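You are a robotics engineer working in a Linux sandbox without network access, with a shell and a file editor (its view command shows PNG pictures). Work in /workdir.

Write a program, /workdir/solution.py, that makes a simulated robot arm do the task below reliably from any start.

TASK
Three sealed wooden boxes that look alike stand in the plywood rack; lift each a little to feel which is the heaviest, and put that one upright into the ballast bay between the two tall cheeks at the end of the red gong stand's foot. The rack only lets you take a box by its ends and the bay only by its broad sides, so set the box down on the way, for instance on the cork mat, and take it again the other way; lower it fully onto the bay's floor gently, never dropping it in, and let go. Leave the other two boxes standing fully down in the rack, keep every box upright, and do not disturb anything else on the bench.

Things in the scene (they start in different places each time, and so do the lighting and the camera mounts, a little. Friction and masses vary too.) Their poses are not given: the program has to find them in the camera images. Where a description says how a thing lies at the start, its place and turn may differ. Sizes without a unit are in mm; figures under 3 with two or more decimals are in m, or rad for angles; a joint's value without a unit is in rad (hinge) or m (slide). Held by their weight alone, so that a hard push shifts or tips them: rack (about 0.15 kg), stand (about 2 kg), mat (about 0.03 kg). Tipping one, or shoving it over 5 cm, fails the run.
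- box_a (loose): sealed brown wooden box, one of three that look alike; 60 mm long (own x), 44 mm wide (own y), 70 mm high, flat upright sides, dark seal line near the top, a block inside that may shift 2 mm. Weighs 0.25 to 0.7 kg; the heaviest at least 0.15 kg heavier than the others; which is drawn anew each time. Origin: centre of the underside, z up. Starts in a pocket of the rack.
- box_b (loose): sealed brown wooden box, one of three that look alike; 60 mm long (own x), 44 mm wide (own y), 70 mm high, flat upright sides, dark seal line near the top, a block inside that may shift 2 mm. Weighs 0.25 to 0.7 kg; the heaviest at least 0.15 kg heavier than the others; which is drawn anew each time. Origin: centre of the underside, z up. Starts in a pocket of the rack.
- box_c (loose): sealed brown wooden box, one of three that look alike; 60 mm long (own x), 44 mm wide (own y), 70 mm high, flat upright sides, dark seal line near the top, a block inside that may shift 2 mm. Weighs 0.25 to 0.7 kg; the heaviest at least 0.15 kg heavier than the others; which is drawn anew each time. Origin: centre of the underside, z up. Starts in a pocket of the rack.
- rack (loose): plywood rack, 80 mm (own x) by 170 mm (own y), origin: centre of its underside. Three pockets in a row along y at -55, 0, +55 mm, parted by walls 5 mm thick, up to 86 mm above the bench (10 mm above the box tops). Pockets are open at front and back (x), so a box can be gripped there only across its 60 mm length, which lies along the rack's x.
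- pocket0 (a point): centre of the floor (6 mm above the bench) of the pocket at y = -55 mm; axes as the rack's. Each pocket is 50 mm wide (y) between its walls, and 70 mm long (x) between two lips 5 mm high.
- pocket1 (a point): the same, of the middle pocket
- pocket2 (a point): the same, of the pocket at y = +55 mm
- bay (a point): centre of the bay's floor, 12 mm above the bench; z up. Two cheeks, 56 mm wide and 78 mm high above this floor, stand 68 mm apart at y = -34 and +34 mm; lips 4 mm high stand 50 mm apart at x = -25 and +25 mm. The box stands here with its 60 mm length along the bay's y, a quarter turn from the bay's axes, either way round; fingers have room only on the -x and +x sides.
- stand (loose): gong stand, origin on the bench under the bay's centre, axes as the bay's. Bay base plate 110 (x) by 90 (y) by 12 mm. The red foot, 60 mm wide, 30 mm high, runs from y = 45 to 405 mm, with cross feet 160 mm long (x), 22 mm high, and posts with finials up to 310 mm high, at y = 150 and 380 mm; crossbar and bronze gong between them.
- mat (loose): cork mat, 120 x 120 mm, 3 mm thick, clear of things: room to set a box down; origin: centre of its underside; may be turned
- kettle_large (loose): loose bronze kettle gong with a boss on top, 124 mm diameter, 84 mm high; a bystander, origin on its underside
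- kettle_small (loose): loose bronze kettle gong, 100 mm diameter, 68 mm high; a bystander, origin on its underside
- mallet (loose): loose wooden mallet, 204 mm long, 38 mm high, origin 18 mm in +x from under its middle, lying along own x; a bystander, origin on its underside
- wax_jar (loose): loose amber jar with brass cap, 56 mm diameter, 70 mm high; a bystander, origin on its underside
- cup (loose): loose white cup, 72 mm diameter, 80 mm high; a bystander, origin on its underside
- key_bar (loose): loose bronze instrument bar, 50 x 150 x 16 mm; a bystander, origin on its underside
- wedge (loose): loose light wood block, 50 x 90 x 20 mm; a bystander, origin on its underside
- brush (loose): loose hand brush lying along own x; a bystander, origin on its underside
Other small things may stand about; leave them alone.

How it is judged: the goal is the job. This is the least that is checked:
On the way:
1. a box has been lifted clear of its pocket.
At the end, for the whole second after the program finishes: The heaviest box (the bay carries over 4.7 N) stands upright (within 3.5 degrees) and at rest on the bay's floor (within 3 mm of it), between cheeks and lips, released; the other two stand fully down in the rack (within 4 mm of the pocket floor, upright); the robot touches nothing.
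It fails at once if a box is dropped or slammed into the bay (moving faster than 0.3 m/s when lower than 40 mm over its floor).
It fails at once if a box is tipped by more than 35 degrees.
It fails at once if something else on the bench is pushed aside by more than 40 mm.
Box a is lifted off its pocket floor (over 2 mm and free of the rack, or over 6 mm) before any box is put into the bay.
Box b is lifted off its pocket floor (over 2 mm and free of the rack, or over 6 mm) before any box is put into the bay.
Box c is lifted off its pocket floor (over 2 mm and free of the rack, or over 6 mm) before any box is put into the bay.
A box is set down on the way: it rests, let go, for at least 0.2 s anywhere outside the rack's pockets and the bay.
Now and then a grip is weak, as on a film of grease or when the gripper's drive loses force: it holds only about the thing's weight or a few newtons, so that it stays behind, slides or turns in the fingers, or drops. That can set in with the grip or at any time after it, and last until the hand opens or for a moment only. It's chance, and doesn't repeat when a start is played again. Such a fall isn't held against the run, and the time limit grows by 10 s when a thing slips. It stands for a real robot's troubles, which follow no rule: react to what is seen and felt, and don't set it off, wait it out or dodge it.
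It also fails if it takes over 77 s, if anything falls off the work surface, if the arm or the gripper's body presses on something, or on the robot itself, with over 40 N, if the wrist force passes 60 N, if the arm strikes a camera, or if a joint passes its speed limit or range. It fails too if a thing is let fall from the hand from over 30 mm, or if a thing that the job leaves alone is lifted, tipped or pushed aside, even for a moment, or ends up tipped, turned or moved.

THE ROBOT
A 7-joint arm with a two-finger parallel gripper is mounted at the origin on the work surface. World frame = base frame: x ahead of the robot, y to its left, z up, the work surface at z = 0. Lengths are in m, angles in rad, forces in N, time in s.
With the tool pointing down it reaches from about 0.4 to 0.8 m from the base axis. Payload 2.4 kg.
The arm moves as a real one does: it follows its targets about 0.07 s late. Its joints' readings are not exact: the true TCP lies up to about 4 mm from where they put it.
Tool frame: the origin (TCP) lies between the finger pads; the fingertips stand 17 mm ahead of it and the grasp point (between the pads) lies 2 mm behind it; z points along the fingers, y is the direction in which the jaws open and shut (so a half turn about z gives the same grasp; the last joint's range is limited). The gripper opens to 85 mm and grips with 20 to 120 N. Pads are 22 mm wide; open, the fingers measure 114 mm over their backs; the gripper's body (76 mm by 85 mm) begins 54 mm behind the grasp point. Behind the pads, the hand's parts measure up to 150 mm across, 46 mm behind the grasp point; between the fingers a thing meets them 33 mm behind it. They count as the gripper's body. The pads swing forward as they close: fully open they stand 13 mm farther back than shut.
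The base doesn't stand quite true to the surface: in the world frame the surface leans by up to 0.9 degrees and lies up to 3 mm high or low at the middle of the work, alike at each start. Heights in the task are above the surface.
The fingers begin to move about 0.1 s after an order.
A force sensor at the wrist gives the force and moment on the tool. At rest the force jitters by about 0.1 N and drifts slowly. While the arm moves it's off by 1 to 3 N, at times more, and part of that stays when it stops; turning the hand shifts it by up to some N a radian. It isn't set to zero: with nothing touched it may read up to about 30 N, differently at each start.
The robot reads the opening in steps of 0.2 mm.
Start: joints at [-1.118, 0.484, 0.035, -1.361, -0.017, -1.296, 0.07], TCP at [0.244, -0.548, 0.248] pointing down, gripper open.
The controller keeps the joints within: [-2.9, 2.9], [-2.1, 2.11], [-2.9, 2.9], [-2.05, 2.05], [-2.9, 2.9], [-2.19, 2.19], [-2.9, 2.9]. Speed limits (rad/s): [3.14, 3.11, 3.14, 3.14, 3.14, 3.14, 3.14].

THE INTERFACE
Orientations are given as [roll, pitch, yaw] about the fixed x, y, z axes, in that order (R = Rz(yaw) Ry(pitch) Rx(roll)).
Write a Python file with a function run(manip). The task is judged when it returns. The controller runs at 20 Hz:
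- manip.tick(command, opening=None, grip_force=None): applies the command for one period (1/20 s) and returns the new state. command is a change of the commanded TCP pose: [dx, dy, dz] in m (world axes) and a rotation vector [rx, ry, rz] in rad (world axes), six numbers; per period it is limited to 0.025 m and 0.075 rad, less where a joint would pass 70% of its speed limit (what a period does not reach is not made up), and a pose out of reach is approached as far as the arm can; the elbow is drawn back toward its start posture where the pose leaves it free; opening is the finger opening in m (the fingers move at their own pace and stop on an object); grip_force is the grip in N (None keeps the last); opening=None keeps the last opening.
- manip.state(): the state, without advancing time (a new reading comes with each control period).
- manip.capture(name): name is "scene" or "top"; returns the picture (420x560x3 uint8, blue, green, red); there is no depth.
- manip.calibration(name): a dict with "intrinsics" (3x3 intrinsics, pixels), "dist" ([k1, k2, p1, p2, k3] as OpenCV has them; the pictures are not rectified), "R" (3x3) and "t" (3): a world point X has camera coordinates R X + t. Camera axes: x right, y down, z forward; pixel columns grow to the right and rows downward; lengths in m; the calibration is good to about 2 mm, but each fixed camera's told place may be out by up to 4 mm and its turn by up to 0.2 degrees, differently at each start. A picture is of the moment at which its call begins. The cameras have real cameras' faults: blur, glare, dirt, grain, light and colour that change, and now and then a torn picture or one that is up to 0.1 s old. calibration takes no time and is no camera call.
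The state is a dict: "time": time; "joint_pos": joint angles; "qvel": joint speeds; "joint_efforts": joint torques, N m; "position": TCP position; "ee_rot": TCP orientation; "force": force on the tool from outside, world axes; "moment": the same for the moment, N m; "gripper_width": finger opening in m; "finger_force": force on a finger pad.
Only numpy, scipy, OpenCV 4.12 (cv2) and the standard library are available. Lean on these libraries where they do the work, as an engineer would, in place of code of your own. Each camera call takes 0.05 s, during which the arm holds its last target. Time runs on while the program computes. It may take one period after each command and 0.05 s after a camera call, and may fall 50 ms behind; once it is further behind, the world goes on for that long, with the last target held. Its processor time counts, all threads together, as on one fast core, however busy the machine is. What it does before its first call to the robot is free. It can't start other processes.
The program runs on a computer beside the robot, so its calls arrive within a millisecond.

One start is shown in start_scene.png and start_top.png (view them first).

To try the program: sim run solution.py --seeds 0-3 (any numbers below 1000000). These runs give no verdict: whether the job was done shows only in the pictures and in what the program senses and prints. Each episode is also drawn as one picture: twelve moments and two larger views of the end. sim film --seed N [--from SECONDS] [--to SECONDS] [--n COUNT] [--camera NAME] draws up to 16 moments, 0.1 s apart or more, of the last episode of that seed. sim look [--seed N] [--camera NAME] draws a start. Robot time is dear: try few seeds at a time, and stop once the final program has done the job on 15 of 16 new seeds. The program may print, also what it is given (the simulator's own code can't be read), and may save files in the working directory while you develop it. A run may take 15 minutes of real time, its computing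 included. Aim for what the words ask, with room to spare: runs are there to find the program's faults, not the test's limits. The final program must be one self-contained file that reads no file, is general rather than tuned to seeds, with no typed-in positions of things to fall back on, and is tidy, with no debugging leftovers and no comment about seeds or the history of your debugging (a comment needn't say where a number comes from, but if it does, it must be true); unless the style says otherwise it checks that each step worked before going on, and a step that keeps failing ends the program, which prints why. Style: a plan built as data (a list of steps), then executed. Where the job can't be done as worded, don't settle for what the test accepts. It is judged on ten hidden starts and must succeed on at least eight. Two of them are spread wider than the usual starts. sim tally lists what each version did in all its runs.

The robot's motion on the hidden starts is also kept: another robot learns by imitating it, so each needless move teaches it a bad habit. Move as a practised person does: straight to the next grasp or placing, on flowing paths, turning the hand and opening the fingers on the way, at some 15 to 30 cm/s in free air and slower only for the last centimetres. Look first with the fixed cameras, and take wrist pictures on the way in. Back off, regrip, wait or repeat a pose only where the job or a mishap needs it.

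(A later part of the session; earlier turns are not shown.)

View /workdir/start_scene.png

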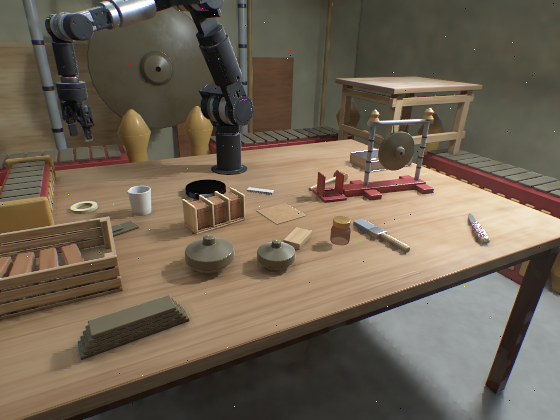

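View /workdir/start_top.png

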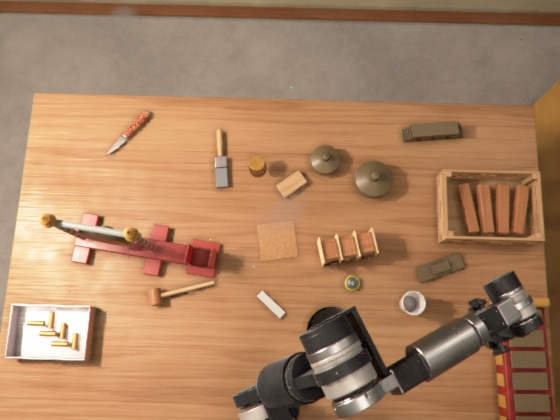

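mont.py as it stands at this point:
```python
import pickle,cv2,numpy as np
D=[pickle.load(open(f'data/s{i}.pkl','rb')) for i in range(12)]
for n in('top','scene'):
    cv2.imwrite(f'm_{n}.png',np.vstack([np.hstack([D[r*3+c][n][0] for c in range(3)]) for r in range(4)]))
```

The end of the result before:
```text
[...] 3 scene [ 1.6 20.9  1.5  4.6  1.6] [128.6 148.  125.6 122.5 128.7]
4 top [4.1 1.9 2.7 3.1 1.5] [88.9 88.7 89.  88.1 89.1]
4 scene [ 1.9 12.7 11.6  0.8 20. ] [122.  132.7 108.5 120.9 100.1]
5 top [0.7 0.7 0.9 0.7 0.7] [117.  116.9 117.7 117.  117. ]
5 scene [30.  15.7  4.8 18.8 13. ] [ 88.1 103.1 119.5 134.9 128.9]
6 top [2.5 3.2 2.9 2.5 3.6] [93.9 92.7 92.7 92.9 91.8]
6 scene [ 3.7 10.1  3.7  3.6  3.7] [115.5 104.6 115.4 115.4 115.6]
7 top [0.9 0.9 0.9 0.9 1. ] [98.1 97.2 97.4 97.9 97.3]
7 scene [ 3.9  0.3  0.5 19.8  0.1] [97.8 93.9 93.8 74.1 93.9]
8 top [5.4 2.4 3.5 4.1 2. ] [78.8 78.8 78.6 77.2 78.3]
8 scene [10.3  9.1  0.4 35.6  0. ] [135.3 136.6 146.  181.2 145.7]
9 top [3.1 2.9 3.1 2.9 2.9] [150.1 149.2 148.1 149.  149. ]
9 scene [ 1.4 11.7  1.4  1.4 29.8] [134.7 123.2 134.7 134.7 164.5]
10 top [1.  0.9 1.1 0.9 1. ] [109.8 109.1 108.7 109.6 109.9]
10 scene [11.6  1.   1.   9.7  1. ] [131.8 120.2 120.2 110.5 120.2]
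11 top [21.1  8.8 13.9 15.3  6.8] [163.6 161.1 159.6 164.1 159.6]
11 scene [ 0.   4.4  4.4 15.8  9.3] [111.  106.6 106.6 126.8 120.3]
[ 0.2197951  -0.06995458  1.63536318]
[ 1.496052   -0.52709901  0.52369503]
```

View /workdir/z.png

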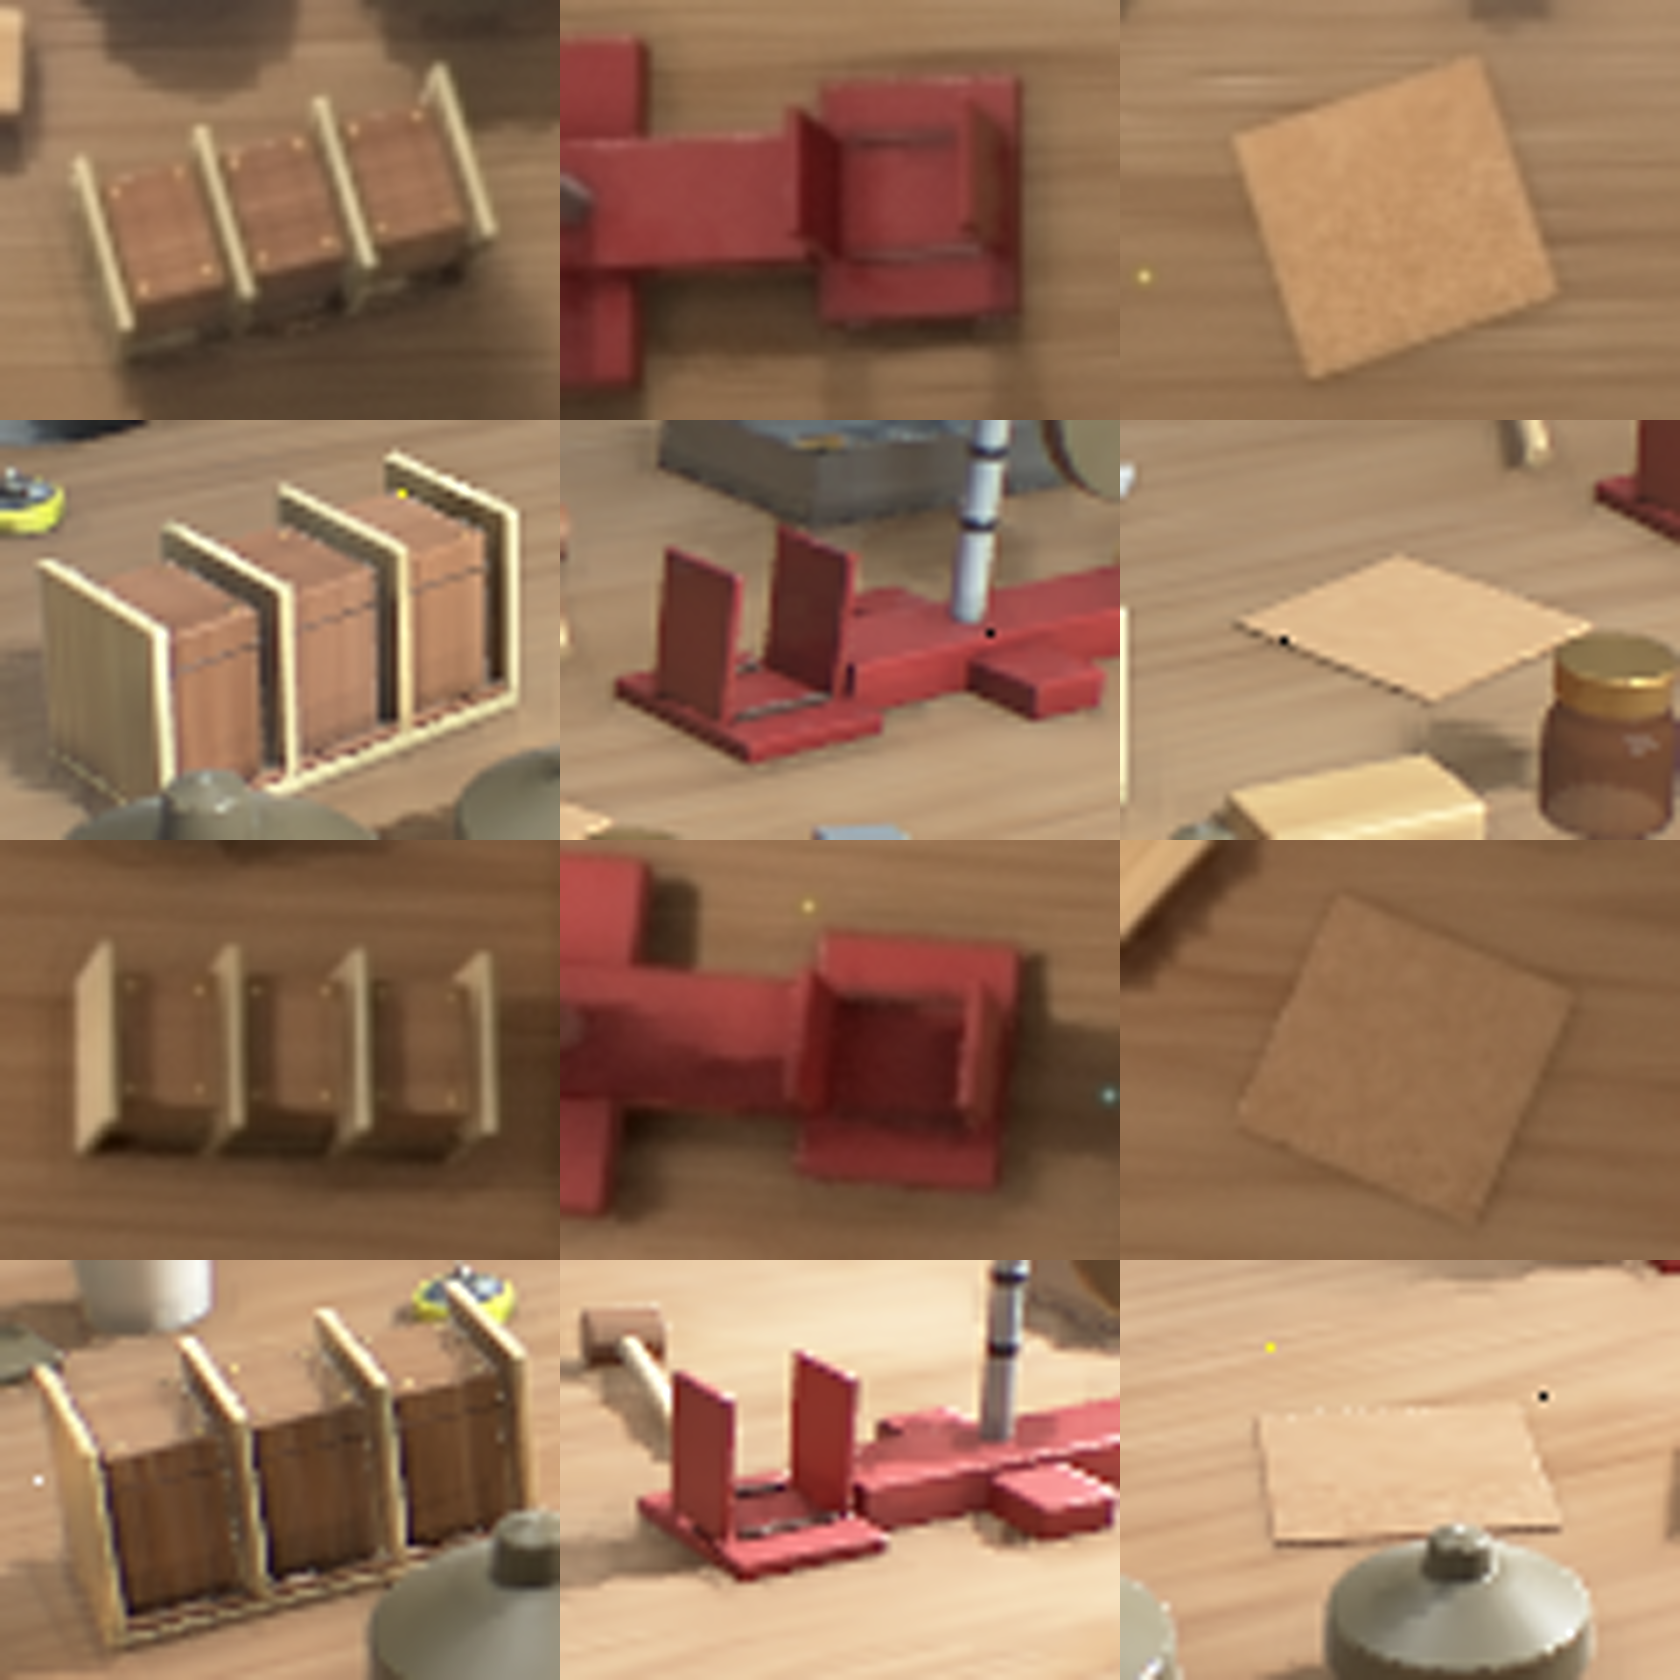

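```bash
cd /workdir; cat > vis.py <<'E'
import cv2
import numpy as np
from scipy.spatial.transform import Rotation

cv2.setNumThreads(1)

# ---------------------------------------------------------------- shapes
BOX_L, BOX_W, BOX_H = 0.060, 0.044, 0.070
POCKETS_Y = (-0.055, 0.0, 0.055)
POCKET_FLOOR, RACK_TOP = 0.006, 0.086
BAY_FLOOR, CHEEK_TOP, LIP = 0.012, 0.090, 0.004
MAT_SIDE, MAT_TOP = 0.120, 0.003


def block(x, y, z0, length, width, z1):
    """An upright cuboid as its lowest and highest corner."""
    return [[x - length / 2, y - width / 2, z0], [x + length / 2, y + width / 2, z1]]


WALLS_Y = (-0.0825, -0.0275, 0.0275, 0.0825)
BOX = [block(0, 0, 0, BOX_L, BOX_W, BOX_H)]
RACK = [block(0, y, 0, 0.080, 0.005, RACK_TOP) for y in WALLS_Y] + [block(0, 0, 0, 0.080, 0.170, POCKET_FLOOR)]
RACK_LOAD = [block(0, y, POCKET_FLOOR, BOX_L, BOX_W, POCKET_FLOOR + BOX_H) for y in POCKETS_Y]
STAND = ([block(0, 0, 0, 0.110, 0.090, BAY_FLOOR), block(0, 0.225, 0, 0.060, 0.360, 0.030)]
         + [block(0, y, 0, 0.160, 0.040, 0.022) for y in (0.150, 0.380)]
         + [block(0, y, BAY_FLOOR, 0.056, 0.006, CHEEK_TOP) for y in (-0.037, 0.037)])
MAT = [block(0, 0, 0, MAT_SIDE, MAT_SIDE, MAT_TOP)]


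def rot_z(angle):
    c, s = np.cos(angle), np.sin(angle)
    return np.array([[c, -s, 0], [s, c, 0], [0, 0, 1.0]])


def rot(vector):
    return cv2.Rodrigues(np.asarray(vector, float))[0]


def wrap(angle, period=2 * np.pi):
    return (angle + period / 2) % period - period / 2


def rays_hit(points, directions, blocks):
    """Which rays, from the points along the directions, pass through one of the blocks."""
    blocks = np.asarray(blocks)
    with np.errstate(divide="ignore", invalid="ignore"):
        t = (blocks[None] - points[:, None, None]) / directions[:, None, None]
    enter, leave = t.min(2).max(2), t.max(2).min(2)
    return (leave > np.maximum(enter, 0)).any(1)


def visible_edges(blocks, eye, screens=(), outline=False, spacing=0.008):
    """Points and directions along the blocks' edges that can be seen from the eye (all in own axes)."""
    points, along = [], []
    for corners in np.asarray(blocks):
        facing = np.array([eye < corners[0], eye > corners[1]])
        for axis in range(3):
            a, b = (axis + 1) % 3, (axis + 2) % 3
            size = corners[1, axis] - corners[0, axis]
            count = int(size / spacing)
            for i, j in np.ndindex(2, 2):
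                faces = int(facing[i, a]) + int(facing[j, b])
                if count < 2 or faces == 0 or (outline and faces == 2):
                    continue
                p = np.zeros((count, 3))
                p[:, axis] = corners[0, axis] + size * (np.arange(count) + 1) / (count + 1)
                p[:, a], p[:, b] = corners[i, a], corners[j, b]
                points.append(p)
                along.append(np.tile(np.eye(3)[axis], (count, 1)))
    points, along = np.vstack(points), np.vstack(along)
    shrunk = np.array(list(blocks) + list(screens)) + np.array([[1e-4], [-1e-4]])
    keep = ~rays_hit(points, eye - points, shrunk)
    if outline:
        across = np.cross(along, eye - points)
        across *= 0.004 / np.linalg.norm(across, axis=1, keepdims=True)
        sides = [rays_hit(eye + 0 * points, points + s * across - eye, blocks) for s in (-1, 1)]
        keep &= ~(sides[0] & sides[1])
    return points[keep], along[keep]


# ---------------------------------------------------------------- cameras
class Camera:
    def __init__(self, calibration):
        self.K = np.asarray(calibration["intrinsics"], float)
        self.dist = np.asarray(calibration["dist"], float)
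        self.R = np.asarray(calibration["R"], float)
        self.eye = -self.R.T @ np.asarray(calibration["t"], float)
        self.maps = cv2.initUndistortRectifyMap(self.K, self.dist, None, self.K, (560, 420), cv2.CV_32FC1)

    def merge(self, frames):
        """One clean, undistorted picture from several frames."""
        stack = np.array(frames, np.float32)
        level = stack[:, ::8, ::8].mean((1, 2), keepdims=True)
        stack *= np.median(level, 0) / level
        picture = stack[0] if len(stack) == 1 else (stack.sum(0) - stack.max(0) - stack.min(0)) / (len(stack) - 2)
        return cv2.remap(picture, *self.maps, cv2.INTER_CUBIC).clip(0, None) if self.dist.any() else picture

    def project(self, points, error=np.zeros(6)):
        """Pixels of world points; error is a shift and a turn of the camera."""
        p = (points - self.eye - error[:3]) @ (self.K @ rot(error[3:]) @ self.R).T
        return p[:, :2] / p[:, 2:]


def log_colour(picture):
    return np.log(picture + 12)


def redness(picture):
    return log_colour(picture) @ np.float32([1, -2, 1])


# ---------------------------------------------------------------- coarse search in the top view
CELL = 0.0025
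AREA_CENTRE, AREA_HALF = np.array([0.6, 0.0]), np.array([0.27, 0.55])


class Plan:
    """A picture resampled on a level plane, with rows along a thing's own y and columns along its own x."""

    def __init__(self, camera, picture, height, yaw, margin, cell=CELL):
        self.cell, self.yaw = cell, yaw
        turn = rot_z(yaw)[:2, :2]
        half = np.abs(turn.T) @ AREA_HALF + margin
        self.to_world = np.column_stack([turn * cell, AREA_CENTRE - turn @ half])
        plane = np.vstack([self.to_world, [0, 0, height]]) - np.outer(camera.eye, [0, 0, 1])
        self.image = cv2.warpPerspective(picture, camera.K @ camera.R @ plane, tuple((2 * half / cell).astype(int)),
                                         flags=cv2.INTER_LINEAR | cv2.WARP_INVERSE_MAP, borderMode=cv2.BORDER_REPLICATE)
        self.pad = int(margin / cell)

    def mean(self, length, width, image=None):
        size = [2 * int(s / self.cell / 2) + 1 for s in (length, width)]
        return cv2.blur(self.image if image is None else image, size)

    def at(self, image, x, y):
        """For every place of the thing, the image's value at (x, y) in the thing's axes."""
        col, row = self.pad + round(x / self.cell), self.pad + round(y / self.cell)
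        return image[row:row + image.shape[0] - 2 * self.pad, col:col + image.shape[1] - 2 * self.pad]

    def peaks(self, score, count=3):
        found, score = [], np.ascontiguousarray(score)
        for _ in range(4 * count):
            _, value, _, (col, row) = cv2.minMaxLoc(score)
            cv2.circle(score, (col, row), int(0.03 / self.cell), -1e9, -1)
            place = self.to_world @ [col + self.pad, row + self.pad, 1]
            if np.all(np.abs(place - AREA_CENTRE) < AREA_HALF):
                found.append((value, np.array([*place, self.yaw])))
            if len(found) == count:
                break
        return found


def distinct(found, count):
    best = []
    for value, pose in sorted(found, key=lambda f: -f[0]):
        if len(best) < count and all(np.linalg.norm(pose[:2] - p[:2]) > 0.025 for _, p in best):
            best.append((value, pose))
    return best


def search_rack(camera, picture):
    """Four light wall tops with darker boxes between them."""
    pale, found = log_colour(picture) @ np.float32([0, 2, -1]), []
    for yaw in np.radians(np.arange(-90, 90, 5)):
        plan = Plan(camera, pale, RACK_TOP, yaw, 0.09)
        wall, box = plan.mean(0.070, 0.003), plan.mean(0.050, 0.028)
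        steps = [plan.at(wall, 0, y + s * 0.0275) - plan.at(box, 0, y) for y in POCKETS_Y for s in (-1, 1)]
        ridge = np.minimum(wall - np.roll(wall, 3, 0), wall - np.roll(wall, -3, 0))
        steps += [plan.at(ridge, 0, y) for y in WALLS_Y[1:3]]
        found += plan.peaks(np.minimum.reduce(steps) + 0.3 * sum(steps) / len(steps), 2)
    return distinct(found, 3)


def search_stand(camera, picture):
    """The red footprint, with nothing red beside it."""
    red, found = cv2.GaussianBlur(redness(picture), (0, 0), 0.8), []
    red = np.clip(red - np.median(red), 0, 0.5)
    inside = [(x, y) for x in (-0.04, 0, 0.04) for y in (-0.03, 0, 0.03)] + [(0, y) for y in np.arange(0.06, 0.4, 0.04)]
    inside += [(x, y) for x in (-0.06, 0.06) for y in (0.15, 0.38)]
    beside = [(x, y) for x in (-0.045, 0.045) for y in (0.065, 0.11, 0.19, 0.23, 0.27, 0.33)]
    beside += [(x, y) for x in (-0.07, 0.07) for y in (-0.03, 0, 0.03)] + [(x, -0.06) for x in (-0.04, 0, 0.04)]
    for yaw in np.radians(np.arange(-180, 180, 3)):
        plan = Plan(camera, red, 0.02, yaw, 0.41, 0.006)
        patch = plan.mean(0.02, 0.02)
        score = [sum(plan.at(patch, *p) for p in places) / len(places) for places in (inside, beside)]
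        found += plan.peaks(score[0] - score[1], 1)
    return distinct(found, 1)


def search_mat(camera, picture):
    """Four faint straight edges round a plain square."""
    colour, found, half = cv2.GaussianBlur(log_colour(picture), (0, 0), 0.6), [], MAT_SIDE / 2
    ones = np.ones((1, 3), np.float32)
    for yaw in np.radians(np.arange(-45, 45, 3)):
        plan = Plan(camera, colour, MAT_TOP, yaw, 0.07, 0.003)
        sides, busy = [], 0
        for dx, dy in ((1, 0), (0, 1)):
            slope = cv2.Sobel(plan.image, -1, dx, dy, ksize=1)
            slope = plan.mean(0.03 * dy, 0.03 * dx, slope)
            slope = np.sqrt(cv2.transform(slope * slope, ones))
            inner = plan.mean(0.10, 0.10, slope)
            edge = plan.mean(0.09 * dy, 0.09 * dx, np.minimum(slope, 0.2))
            sides += [plan.at(edge, s * half * dx, s * half * dy) for s in (-1, 1)]
            busy = busy + plan.at(inner, 0, 0)
        sides = np.log(np.array(sides) + 0.01)
        found += plan.peaks(0.7 * sides.mean(0) + 0.3 * sides.min(0) - np.log(busy + 0.01), 2)
    return distinct(found, 3)
E
cat > t1.py <<'E'
import pickle,time,sys,glob
from vis import *
np.set_printoptions(precision=3,suppress=True,linewidth=160)
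for i in range(len(glob.glob('data/s*.pkl'))):
    d=pickle.load(open(f'data/s{i}.pkl','rb'))
    c=Camera(d['cal_top']); im=c.merge(d['top'][:4])
    for f in(search_rack,search_stand,search_mat):
        t=time.process_time(); r=f(c,im); t=time.process_time()-t
        print(i,f.__name__,'%.2f'%t,*['%.2f %s'%(v,p) for v,p in r],c.project(np.array([[*r[0][1][:2],0.0]])).round())
E
python3 t1.py
```

```text
0 search_rack 1.10 0.86 [ 0.613 -0.212 -0.262] 0.70 [ 0.642 -0.217 -0.262] 0.36 [ 0.581 -0.201 -0.436] [[338. 212.]]
0 search_stand 0.27 0.42 [ 0.585  0.331 -0.157] [[167. 223.]]
0 search_mat 0.31 1.74 [ 0.511  0.109 -0.314] 0.47 [ 0.739 -0.021 -0.681] 0.44 [ 0.49   0.241 -0.419] [[237. 245.]]
1 search_rack 0.55 0.74 [ 0.631 -0.197  0.262] 0.52 [ 0.604 -0.203  0.175] 0.23 [ 0.578 -0.2   -0.087] [[336. 204.]]
1 search_stand 0.25 0.43 [0.511 0.318 0.052] [[176. 247.]]
1 search_mat 0.30 1.78 [0.554 0.097 0.314] 0.70 [ 0.74 -0.44  0.  ] 0.53 [0.521 0.209 0.105] [[246. 231.]]
2 search_rack 0.25 0.98 [ 0.574 -0.23  -0.262] 0.73 [ 0.605 -0.238 -0.262] 0.59 [ 0.549 -0.222 -0.436] [[343. 222.]]
2 search_stand 0.24 0.42 [0.514 0.294 0.   ] [[181. 251.]]
2 search_mat 0.26 1.49 [ 0.524  0.107 -0.105] 0.38 [ 0.669 -0.108  0.052] 0.36 [ 0.685  0.142 -0.681] [[239. 244.]]
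3 search_rack 0.24 0.69 [ 0.582 -0.42   0.087] 0.68 [ 0.577 -0.365  0.087] 0.48 [0.424 0.49  1.396] [[411. 224.]]
3 search_stand 0.24 0.47 [0.418 0.162 0.   ] [[226. 262.]]
3 search_mat 0.28 1.57 [ 0.608 -0.095 -0.367] 0.67 [ 0.706  0.134 -0.157] 0.43 [0.668 0.141 0.052] [[311. 209.]]
4 search_rack 0.25 0.86 [ 0.626 -0.192 -0.262] 0.69 [ 0.657 -0.2   -0.262] 0.21 [ 0.595 -0.181 -0.524] [[339. 213.]]
4 search_stand 0.21 0.45 [0.46 0.24 0.  ] [[201. 255.]]
4 search_mat 0.25 1.13 [ 0.54   0.055 -0.209] 0.47 [ 0.732  0.143 -0.367] 0.30 [0.707 0.148 0.   ] [[261. 234.]]
5 search_rack 0.25 0.66 [ 0.597 -0.168 -0.175] 0.53 [ 0.629 -0.174 -0.175] 0.45 [ 0.561 -0.162 -0.262] [[325. 212.]]
5 search_stand 0.21 0.43 [0.462 0.289 0.157] [[183. 265.]]
5 search_mat 0.26 1.86 [ 0.504  0.008 -0.157] 0.79 [ 0.763 -0.457  0.681] 0.55 [0.413 0.127 0.   ] [[272. 245.]]
6 search_rack 0.22 0.67 [ 0.582 -0.271 -0.087] 0.52 [ 0.556 -0.268 -0.175] 0.16 [0.601 0.37  0.611] [[357. 225.]]
6 search_stand 0.22 0.45 [0.63  0.303 0.157] [[177. 207.]]
6 search_mat 0.25 1.62 [0.536 0.08  0.471] 0.43 [ 0.507  0.351 -0.681] 0.37 [ 0.776 -0.461 -0.157] [[246. 237.]]
7 search_rack 0.26 0.85 [ 0.633 -0.15  -0.087] 0.65 [ 0.662 -0.155 -0.087] 0.44 [ 0.597 -0.142 -0.349] [[328. 209.]]
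7 search_stand 0.26 0.44 [0.406 0.282 0.   ] [[185. 269.]]
7 search_mat 0.31 1.89 [0.618 0.112 0.471] 0.54 [ 0.635 -0.431  0.   ] 0.46 [0.737 0.141 0.524] [[246. 207.]]
8 search_rack 0.41 0.75 [ 0.525 -0.215  0.262] 0.49 [ 0.497 -0.218  0.   ] 0.48 [ 0.552 -0.21   0.175] [[338. 236.]]
8 search_stand 0.26 0.44 [0.604 0.348 0.   ] [[160. 222.]]
8 search_mat 0.24 1.89 [0.586 0.01  0.314] 0.61 [ 0.769  0.111 -0.733] 0.51 [0.422 0.121 0.   ] [[266. 222.]]
9 search_rack 0.26 0.79 [ 0.597 -0.179  0.175] 0.45 [ 0.629 -0.174  0.175] 0.43 [ 0.56  -0.181 -0.087] [[329. 218.]]
9 search_stand 0.22 0.34 [0.606 0.305 0.157] [[179. 222.]]
9 search_mat 0.24 1.67 [0.512 0.025 0.052] 0.49 [ 0.785 -0.467  0.   ] 0.37 [0.735 0.518 0.733] [[267. 247.]]
10 search_rack 0.31 0.64 [ 0.613 -0.25  -0.175] 0.52 [ 0.582 -0.24  -0.349] 0.37 [ 0.651 -0.254 -0.087] [[350. 208.]]
10 search_stand 0.25 0.44 [ 0.578  0.168 -0.052] [[220. 215.]]
10 search_mat 0.24 1.84 [ 0.46   0.038 -0.367] 0.56 [ 0.676 -0.115 -0.052] 0.38 [ 0.787 -0.465  0.052] [[259. 252.]]
11 search_rack 0.23 0.62 [ 0.408 -0.346 -0.262] 0.36 [ 0.377 -0.336 -0.349] 0.36 [ 0.44  -0.351 -0.175] [[386. 278.]]
11 search_stand 0.26 0.35 [ 0.463  0.15  -0.052] [[230. 255.]]
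11 search_mat 0.30 1.34 [0.574 0.006 0.262] 0.58 [0.722 0.136 0.   ] 0.48 [ 0.765 -0.456 -0.785] [[277. 222.]]
```

```bash
cd /workdir; cat >> vis.py <<'E'


# ---------------------------------------------------------------- fine fit of the models' edges
def sample(image, pixels):
    """The image's values at pixels of shape (rows, columns, 2)."""
    return cv2.remap(image, pixels.astype(np.float32), None, cv2.INTER_CUBIC, borderMode=cv2.BORDER_REPLICATE)


def project_edges(camera, points, along, error):
    pixels = camera.project(points, error)
    tangent = camera.project(points + 0.001 * along, error) - pixels
    tangent /= np.linalg.norm(tangent, axis=1, keepdims=True)
    return pixels, tangent @ [[0, 1], [-1, 0]]


def edge_profiles(picture, pixels, normals, reach, step=0.25):
    """How sharply the colour changes across each edge, at distances up to the reach from it."""
    distances = np.arange(-reach - 0.5, reach + 0.51, step)
    line = pixels[:, None] + distances[:, None] * normals[:, None]
    side = normals[:, None] @ [[0, 0.8], [-0.8, 0]]
    colour = sum(sample(picture, line + s * side) for s in (-1, 0, 1)) / 3
    gap = round(1 / step)
    return distances[gap // 2:-gap // 2], np.linalg.norm(colour[:, gap:] - colour[:, :-gap], axis=2)


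def best_shift(picture, pixels, normals, reach):
    """The shift in the picture that lays the edges best, and how well they then lie."""
    distances, strength = edge_profiles(picture, pixels, normals, 1.5 * reach)
    strength = strength / (strength.mean(1, keepdims=True) + 2)
    steps = np.arange(-reach, reach + 0.01, 0.5)
    shifts = np.stack(np.meshgrid(steps, steps), -1).reshape(-1, 2)
    index = np.rint((shifts @ normals.T - distances[0]) / (distances[1] - distances[0])).astype(int)
    score = np.sqrt(strength)[np.arange(len(pixels)), index].mean(1)
    return shifts[score.argmax()], score.max()


def match_edges(picture, pixels, normals):
    """The nearest edge across each model edge, and the trust it deserves."""
    distances, strength = edge_profiles(picture, pixels, normals, 1.5)
    left, mid, right = strength[:, :-2], strength[:, 1:-1], strength[:, 2:]
    merit = mid * ((mid > left) & (mid >= right)) * np.exp(-(distances[1:-1] / 0.8) ** 2)
    pick = np.arange(len(pixels)), merit.argmax(1)
    bend = np.minimum(left[pick] - 2 * mid[pick] + right[pick], -1e-6)
    offset = distances[1:-1][pick[1]] + 0.125 * np.clip((left[pick] - right[pick]) / bend, -1, 1)
    trust = (merit[pick] > 0) * mid[pick] / (mid[pick] + 10) / (1 + (offset / 0.5) ** 2)
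    return pixels + offset[:, None] * normals, trust


class Model:
    def __init__(self, blocks, screens=(), outline=False):
        self.blocks, self.screens, self.outline = blocks, screens, outline


class World:
    """A joint Gaussian estimate of the things' poses, the bench's plane and the cameras' mounting errors."""

    def __init__(self, cameras):
        self.cameras, self.slots = cameras, {}
        self.mean, self.root = np.zeros(0), np.zeros((0, 0))
        self.add("bench", np.zeros(3), [0.003, 0.008, 0.008])
        for name in cameras:
            self.add(name, np.zeros(6), [0.0025] * 3 + [0.002] * 3)

    def add(self, name, value, sigma):
        self.slots[name] = np.arange(len(value)) + len(self.mean)
        self.mean = np.concatenate([self.mean, value])
        self.root = block_diag(self.root, np.diag(1 / np.asarray(sigma)))

    def __getitem__(self, name):
        return self.mean[self.slots[name]]

    def height(self, xy, bench=None):
        bench = self["bench"] if bench is None else bench
        return bench[0] + bench[1:] @ (xy[:2] - AREA_CENTRE)

    def frame(self, pose, bench=None):
        """Axes and origin of a thing that stands on the bench at (x, y, yaw)."""
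        bench = self["bench"] if bench is None else bench
        return rot([bench[2], -bench[1], 0]) @ rot_z(pose[2]), np.array([pose[0], pose[1], self.height(pose, bench)])

    def point(self, name, local):
        axes, origin = self.frame(self[name])
        return origin + axes @ local

    def solve(self, names, residual, start):
        """One Gauss-Newton step on the present estimate and a residual of the named parts."""
        index = np.concatenate([self.slots[n] for n in names])
        cuts = np.cumsum([len(self.slots[n]) for n in names])[:-1]
        jacobian = np.zeros((len(value := residual(*np.split(start[index], cuts))), len(start)))
        jacobian[:, index] = approx_fprime(start[index], lambda v: residual(*np.split(v, cuts)), 1e-6)
        a = np.vstack([self.root, jacobian])
        b = np.concatenate([self.root @ (self.mean - start), -value])
        root = np.linalg.cholesky(a.T @ a).T
        return start + cho_solve((root, False), a.T @ b), root

    def touch(self, xy, z, sigma):
        self.mean, self.root = self.solve(["bench"], lambda b: np.array([self.height(xy, b) - z]) / sigma, self.mean)

    def edges(self, model, pose, view):
        axes, origin = self.frame(pose)
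        return visible_edges(model.blocks, axes.T @ (self.cameras[view].eye - origin), model.screens, model.outline)

    def locate(self, model, pose, view, picture, turns=(0,), reach=4):
        """Score, turn and pixel shift with which a model near the pose lies best on a picture."""
        points, along = self.edges(model, pose, view)
        tries = []
        for turn in turns:
            axes, origin = self.frame(pose + [0, 0, turn])
            shift, score = best_shift(picture, *project_edges(
                self.cameras[view], points @ axes.T + origin, along @ axes.T, self[view]), reach)
            tries.append((score, turn, shift))
        return max(tries, key=lambda t: t[0])

    def observe(self, name, model, view, picture, shift):
        """Fit a thing's edges in a picture, beginning at a pixel shift, and take the fit into the estimate."""
        camera, bias = self.cameras[view], (name, view)
        points, along = self.edges(model, self[name], view)
        self.add(bias, np.zeros(2), [0.2, 0.2])
        guess = self.mean.copy()
        guess[self.slots[bias]] = shift

        def placed(pose, bench):
            axes, origin = self.frame(pose, bench)
            return points @ axes.T + origin, along @ axes.T

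        for _ in range(4):
            pose, bench, error, shift = (guess[self.slots[n]] for n in (name, "bench", view, bias))
            pixels, normals = project_edges(camera, *placed(pose, bench), error)
            seen, trust = match_edges(picture, pixels + shift, normals)
            weights = normals * np.sqrt(trust)[:, None] / 0.6

            def residual(pose, bench, error, shift):
                return ((camera.project(placed(pose, bench)[0], error) + shift - seen) * weights).sum(1)

            guess, root = self.solve([name, "bench", view, bias], residual, guess)
        self.mean, self.root = guess, root
        return trust.mean()


RACK_MODEL = Model(RACK, RACK_LOAD)
STAND_MODEL = Model(STAND)
MAT_MODEL = Model([block(0, 0, MAT_TOP - 0.001, MAT_SIDE, MAT_SIDE, MAT_TOP)], outline=True)


def survey(cameras, pictures):
    world = World(cameras)
    for name, model, search in (("stand", STAND_MODEL, search_stand), ("rack", RACK_MODEL, search_rack),
                                ("mat", MAT_MODEL, search_mat)):
        tries = []
        for value, pose in search(cameras["top"], pictures["top"]):
            score, turn, shift = world.locate(model, pose, "top", pictures["top"], np.radians(np.arange(-6, 6.1, 1.5)), 3)
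            pose = pose + [0, 0, turn]
            s2=world.locate(model, pose, "scene", pictures["scene"])[0]
            tries.append((score + s2 + 0.2*value, pose, shift,score,s2))
        print(name,[np.round([t[0],t[3],t[4]],2) for t in tries])
        _, pose, shift,_,_ = max(tries, key=lambda t: t[0])
        world.add(name, pose, [0.05, 0.05, 0.1])
        a=world.observe(name, model, "top", pictures["top"], shift)
        _, _, shift = world.locate(model, world[name], "scene", pictures["scene"])
        b=world.observe(name, model, "scene", pictures["scene"], shift)
        print('   ',a,b,shift)
    return world
E
sed -i 's/^from scipy.spatial.*/from scipy.linalg import block_diag, cho_solve\nfrom scipy.optimize import approx_fprime/' vis.py
cat > t2.py <<'E'
import pickle,time,sys,glob
from vis import *
np.set_printoptions(precision=3,suppress=True,linewidth=160)
def overlay(w,name,model,view,pic,s=6,W=90,H=70,c=(0,0,0.03)):
    cam=w.cameras[view]; p,a=w.edges(model,w[name],view); R,o=w.frame(w[name])
    px=cam.project(p@R.T+o,w[view])+(w[(name,view)] if (name,view) in w.slots else 0)
    c=cam.project((R@c+o)[None])[0].astype(int)-[W//2,H//2]
    M=np.array([[s,0,-c[0]*s],[0,s,-c[1]*s]],float)
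    im=cv2.warpAffine(pic,M,(W*s,H*s),flags=cv2.INTER_CUBIC).clip(0,255).astype(np.uint8)
    for q in (px-c)*s: cv2.circle(im,tuple(np.rint(q*8).astype(int)),8,(255,255,0),-1,cv2.LINE_AA,3)
    return im
if __name__=='__main__':
  rows=[]
  for i in map(int,sys.argv[1:]):
    d=pickle.load(open(f'data/s{i}.pkl','rb'))
    cams={n:Camera(d['cal_'+n]) for n in('top','scene')}; pics={n:cams[n].merge(d[n][:4]) for n in cams}
    t=time.process_time(); w=survey(cams,pics); t=time.process_time()-t
    print(i,'%.2f'%t,w['bench']*1000,w['top']*1000,w['scene']*1000,[w[k].round(2) for k in w.slots if type(k)==tuple])
    for v in cams: rows.append(np.hstack([overlay(w,'rack',RACK_MODEL,v,pics[v]),overlay(w,'stand',STAND_MODEL,v,pics[v],c=(0,0.07,0.02)),overlay(w,'mat',MAT_MODEL,v,pics[v],c=(0,0,0))]))
  cv2.imwrite('z.png',np.vstack(rows[:4]))
E
python3 t2.py 1 3 0 2 4 5 6 7 8 9 10 11
```

View /workdir/z.png

```text
stand [array([2.63, 1.14, 1.41], dtype=float32)]
    0.3726815527110721 0.5805463529542332 [-1.5 -1. ]
rack [array([2.83, 1.18, 1.5 ], dtype=float32), array([2.38, 1.02, 1.25], dtype=float32), array([2.02, 0.92, 1.05], dtype=float32)]
    0.5154382234915661 0.719623074883613 [-2.   0.5]
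mat [array([4.21, 1.8 , 2.06], dtype=float32), array([2.17, 1.06, 0.97], dtype=float32), array([2.58, 1.16, 1.32], dtype=float32)]
    0.7341578724243099 0.7725281439361121 [0.5 0. ]
1 2.22 [-4.869  2.925  0.788] [-0.943 -2.089  3.704  0.4    0.198  0.114] [ 0.934  2.112 -0.323  1.386 -1.515 -2.02 ] [array([ 0.12, -0.05]), array([ 0.06, -0.1 ]), array([-0.19, -0.02]), array([-0.11,  0.02]), array([0.04, 0.06]), array([0.06, 0.04])]
stand [array([2.69, 1.16, 1.43], dtype=float32)]
    0.3967259263822722 0.5807381935537244 [0.5 0.5]
rack [array([2.66, 1.19, 1.33], dtype=float32), array([2.99, 1.4 , 1.45], dtype=float32), array([1.99, 0.96, 0.94], dtype=float32)]
    0.6129066712103597 0.6533826954570447 [-0.5 -1. ]
mat [array([3.64, 1.58, 1.75], dtype=float32), array([2.11, 0.99, 0.99], dtype=float32), array([2.02, 0.99, 0.94], dtype=float32)]
    0.5816012043652444 0.6532683403076451 [ 0.  -0.5]
3 1.71 [-0.637 -3.37   0.992] [-1.478  1.869 -0.263  0.935  0.835  1.299] [ 1.521 -1.905  0.705 -0.788 -0.611  0.559] [array([0.05, 0.05]), array([0.07, 0.16]), array([-0.02, -0.01]), array([-0.03, -0.07]), array([ 0.02, -0.06]), array([-0.02, -0.07])]
stand [array([2.53, 1.12, 1.32], dtype=float32)]
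    0.3963945804136572 0.5677838833041868 [-1.5 -3.5]
rack [array([2.75, 1.24, 1.34], dtype=float32), array([2.74, 1.3 , 1.3 ], dtype=float32), array([2.07, 0.93, 1.07], dtype=float32)]
    0.5657819859086579 0.636715666949765 [-1.5  0. ]
mat [array([3.71, 1.65, 1.71], dtype=float32), array([1.94, 0.83, 1.02], dtype=float32), array([2.13, 0.89, 1.15], dtype=float32)]
    0.6112731979386208 0.6817355320808361 [ 0.  -0.5]
0 1.46 [-0.382 -5.398 -1.857] [-1.791 -0.371  3.876  0.695  1.424  2.157] [ 1.773  0.364 -3.611  3.409 -2.627 -1.974] [array([ 0.09, -0.01]), array([0.08, 0.  ]), array([-0.18,  0.04]), array([-0.13,  0.07]), array([ 0.08, -0.05]), array([ 0.05, -0.18])]
stand [array([2.67, 1.16, 1.43], dtype=float32)]
    0.40443743360277756 0.6001688525884274 [-1.  -1.5]
rack [array([2.96, 1.36, 1.41], dtype=float32), array([2.58, 1.21, 1.22], dtype=float32), array([2.28, 0.97, 1.19], dtype=float32)]
    0.6274138352614507 0.6268018326869026 [0. 0.]
mat [array([4.09, 1.75, 2.04], dtype=float32), array([2.01, 0.92, 1.02], dtype=float32), array([2.11, 0.92, 1.12], dtype=float32)]
    0.6850292249797313 0.8089818779406869 [ 0.  -0.5]
2 1.50 [-1.484 -3.134  1.648] [-2.024  0.924  0.45   2.39   2.4    1.518] [ 2.048 -0.962  0.581  1.223 -1.32  -1.624] [array([-0.01,  0.03]), array([-0.01,  0.1 ]), array([-0.04, -0.  ]), array([-0.01,  0.05]), array([ 0.04, -0.06]), array([ 0.01, -0.18])]
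stand [array([2.68, 1.17, 1.43], dtype=float32)]
    0.4100338256050349 0.5790453854544552 [-0.5 -0.5]
rack [array([2.84, 1.27, 1.4 ], dtype=float32), array([2.77, 1.3 , 1.33], dtype=float32), array([1.93, 0.88, 1.  ], dtype=float32)]
    0.5874814501197266 0.6096730171496119 [-1.  0.]
mat [array([3.26, 1.24, 1.79], dtype=float32), array([2.17, 0.93, 1.15], dtype=float32), array([2.06, 0.91, 1.09], dtype=float32)]
    0.4235812271629337 0.6667981963908047 [ 0.  -0.5]
4 1.24 [ 0.997 -3.845  5.969] [-1.901  1.114 -0.26   2.24  -0.667  0.72 ] [ 1.932 -1.109 -0.433  0.535 -0.838  1.447] [array([0.11, 0.04]), array([0.12, 0.11]), array([-0.15, -0.04]), array([-0.12,  0.02]), array([ 0.06, -0.04]), array([ 0.03, -0.14])]
stand [array([2.62, 1.14, 1.39], dtype=float32)]
    0.42457519274888383 0.5673037244004304 [-1.5  0.5]
rack [array([2.65, 1.14, 1.38], dtype=float32), array([2.77, 1.24, 1.43], dtype=float32), array([2.15, 1.01, 1.05], dtype=float32)]
    0.5707642391515068 0.7096792323923646 [-1.  -2.5]
mat [array([3.76, 1.83, 1.55], dtype=float32), array([2.12, 0.99, 0.98], dtype=float32), array([2.15, 1.05, 1.  ], dtype=float32)]
    0.6738416696683804 0.6324008666254752 [1.  0.5]
5 1.26 [ 0.697 -0.25   3.657] [-2.75   1.16  -0.216  1.931 -1.241  0.116] [ 2.885 -1.195 -0.267 -0.569 -0.434  1.444] [array([0.02, 0.16]), array([0.07, 0.37]), array([-0.08, -0.34]), array([-0.19, -0.53]), array([0.08, 0.12]), array([0.12, 0.18])]
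stand [array([2.67, 1.1 , 1.48], dtype=float32)]
    0.443515686432786 0.6061195631172374 [0. 0.]
rack [array([2.73, 1.23, 1.36], dtype=float32), array([2.43, 1.14, 1.18], dtype=float32), array([1.84, 0.93, 0.87], dtype=float32)]
    0.5994669044571477 0.623011325613016 [-1.5 -0.5]
mat [array([3.64, 1.62, 1.7 ], dtype=float32), array([1.91, 0.91, 0.91], dtype=float32), array([1.99, 0.95, 0.96], dtype=float32)]
    0.616350183562816 0.6339311887668817 [0. 1.]
6 1.33 [ 0.561 -6.572  2.253] [-0.191  0.842  0.179 -0.285 -0.348  1.048] [ 0.197 -0.832 -0.569 -0.072 -0.656  0.683] [array([ 0.11, -0.02]), array([ 0.1 , -0.12]), array([-0.03, -0.16]), array([-0.11, -0.27]), array([-0.06,  0.18]), array([0.02, 0.38])]
stand [array([2.66, 1.2 , 1.37], dtype=float32)]
    0.4099303983584623 0.5654502648044067 [ 0.5 -1.5]
rack [array([2.99, 1.29, 1.54], dtype=float32), array([2.62, 1.29, 1.2 ], dtype=float32), array([2.09, 0.94, 1.06], dtype=float32)]
    0.666161813140344 0.6829805015304166 [-1.5 -2. ]
mat [array([3.56, 1.58, 1.6 ], dtype=float32), array([2.02, 0.91, 0.99], dtype=float32), array([2.16, 1.05, 1.02], dtype=float32)]
    0.579977231950565 0.6301209322797214 [0. 0.]
7 1.70 [ 0.466 -2.961  1.445] [-2.683  1.8    1.41   1.436  0.484 -0.992] [ 2.754 -1.827 -1.734  0.916  1.155  1.142] [array([0.08, 0.15]), array([0.19, 0.18]), array([-0.09, -0.2 ]), array([-0.16, -0.23]), array([0.02, 0.01]), array([0.01, 0.03])]
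stand [array([2.73, 1.21, 1.43], dtype=float32)]
    0.44885455358238996 0.5601300180915275 [0.5 0.5]
rack [array([3.05, 1.39, 1.51], dtype=float32), array([2.25, 0.97, 1.18], dtype=float32), array([2.63, 1.1 , 1.43], dtype=float32)]
    0.6132898821428999 0.6480029104815233 [ 0.  -0.5]
mat [array([4.15, 1.81, 1.96], dtype=float32), array([2.11, 0.9 , 1.09], dtype=float32), array([2.01, 0.9 , 1.01], dtype=float32)]
    0.7094599672937629 0.7602862659403957 [0. 0.]
8 1.44 [-2.473 -1.77  -1.199] [-0.68   1.359  0.64   0.212  1.64   0.931] [ 0.697 -1.402  1.078 -0.697 -0.167 -0.377] [array([0.01, 0.03]), array([0.02, 0.13]), array([0.01, 0.03]), array([ 0.04, -0.03]), array([ 0.  , -0.06]), array([-0.03, -0.08])]
stand [array([2.66, 1.15, 1.45], dtype=float32)]
    0.44989030092834437 0.6055336513840094 [-1.5 -1. ]
rack [array([3.03, 1.27, 1.6 ], dtype=float32), array([2.22, 1.15, 0.98], dtype=float32), array([2.26, 1.03, 1.14], dtype=float32)]
    0.5809028762722028 0.7136196728033833 [0. 0.]
mat [array([3.83, 1.7 , 1.79], dtype=float32), array([2.18, 1.07, 1.01], dtype=float32), array([1.93, 1.  , 0.86], dtype=float32)]
    0.6600257499695217 0.6830664091521652 [0. 0.]
9 1.52 [ 0.538 -7.987  5.02 ] [-2.864  1.27  -0.093  2.247 -0.387  0.674] [ 2.917 -1.289 -0.281  0.263 -0.842  0.967] [array([-0., -0.]), array([0.01, 0.1 ]), array([-0.  , -0.02]), array([ 0.01, -0.07]), array([ 0.01, -0.03]), array([-0.01, -0.04])]
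stand [array([2.6 , 1.15, 1.36], dtype=float32)]
    0.4299770792357144 0.5741245404291131 [ 1.  -0.5]
rack [array([2.86, 1.37, 1.37], dtype=float32), array([2.27, 0.98, 1.19], dtype=float32), array([2.46, 1.22, 1.16], dtype=float32)]
    0.6446090271273839 0.5644777720750175 [-1. -1.]
mat [array([4.42, 1.88, 2.17], dtype=float32), array([2.06, 1.02, 0.93], dtype=float32), array([2.16, 1.04, 1.04], dtype=float32)]
    0.7510253553863078 0.759875412476296 [0. 0.]
10 1.47 [-0.487 -0.063  2.492] [-1.253  1.163  0.167  0.895  0.993 -0.866] [ 1.264 -1.201  0.171  0.106  1.29   0.232] [array([0.09, 0.14]), array([0.15, 0.17]), array([-0.13, -0.15]), array([-0.15, -0.11]), array([ 0.05, -0.01]), array([ 0.04, -0.06])]
stand [array([2.68, 1.17, 1.44], dtype=float32)]
    0.40704639326497305 0.5555334444029448 [-0.5  0. ]
rack [array([2.84, 1.35, 1.37], dtype=float32), array([2.48, 1.04, 1.36], dtype=float32), array([2.28, 1.02, 1.18], dtype=float32)]
    0.5956061586470213 0.575122401607909 [-1.  -0.5]
mat [array([3.48, 1.5 , 1.72], dtype=float32), array([2.24, 1.03, 1.1 ], dtype=float32), array([1.97, 0.95, 0.92], dtype=float32)]
    0.4994478015500798 0.7364707152546378 [0. 0.]
11 1.27 [-0.691  1.629  3.226] [-1.146  0.855  0.71   0.705 -0.216  1.374] [ 1.164 -0.877 -0.23  -0.355 -1.178  0.387] [array([ 0.02, -0.02]), array([0.02, 0.06]), array([-0.04, -0.02]), array([-0.05, -0.1 ]), array([0.03, 0.04]), array([0.04, 0.04])]
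```

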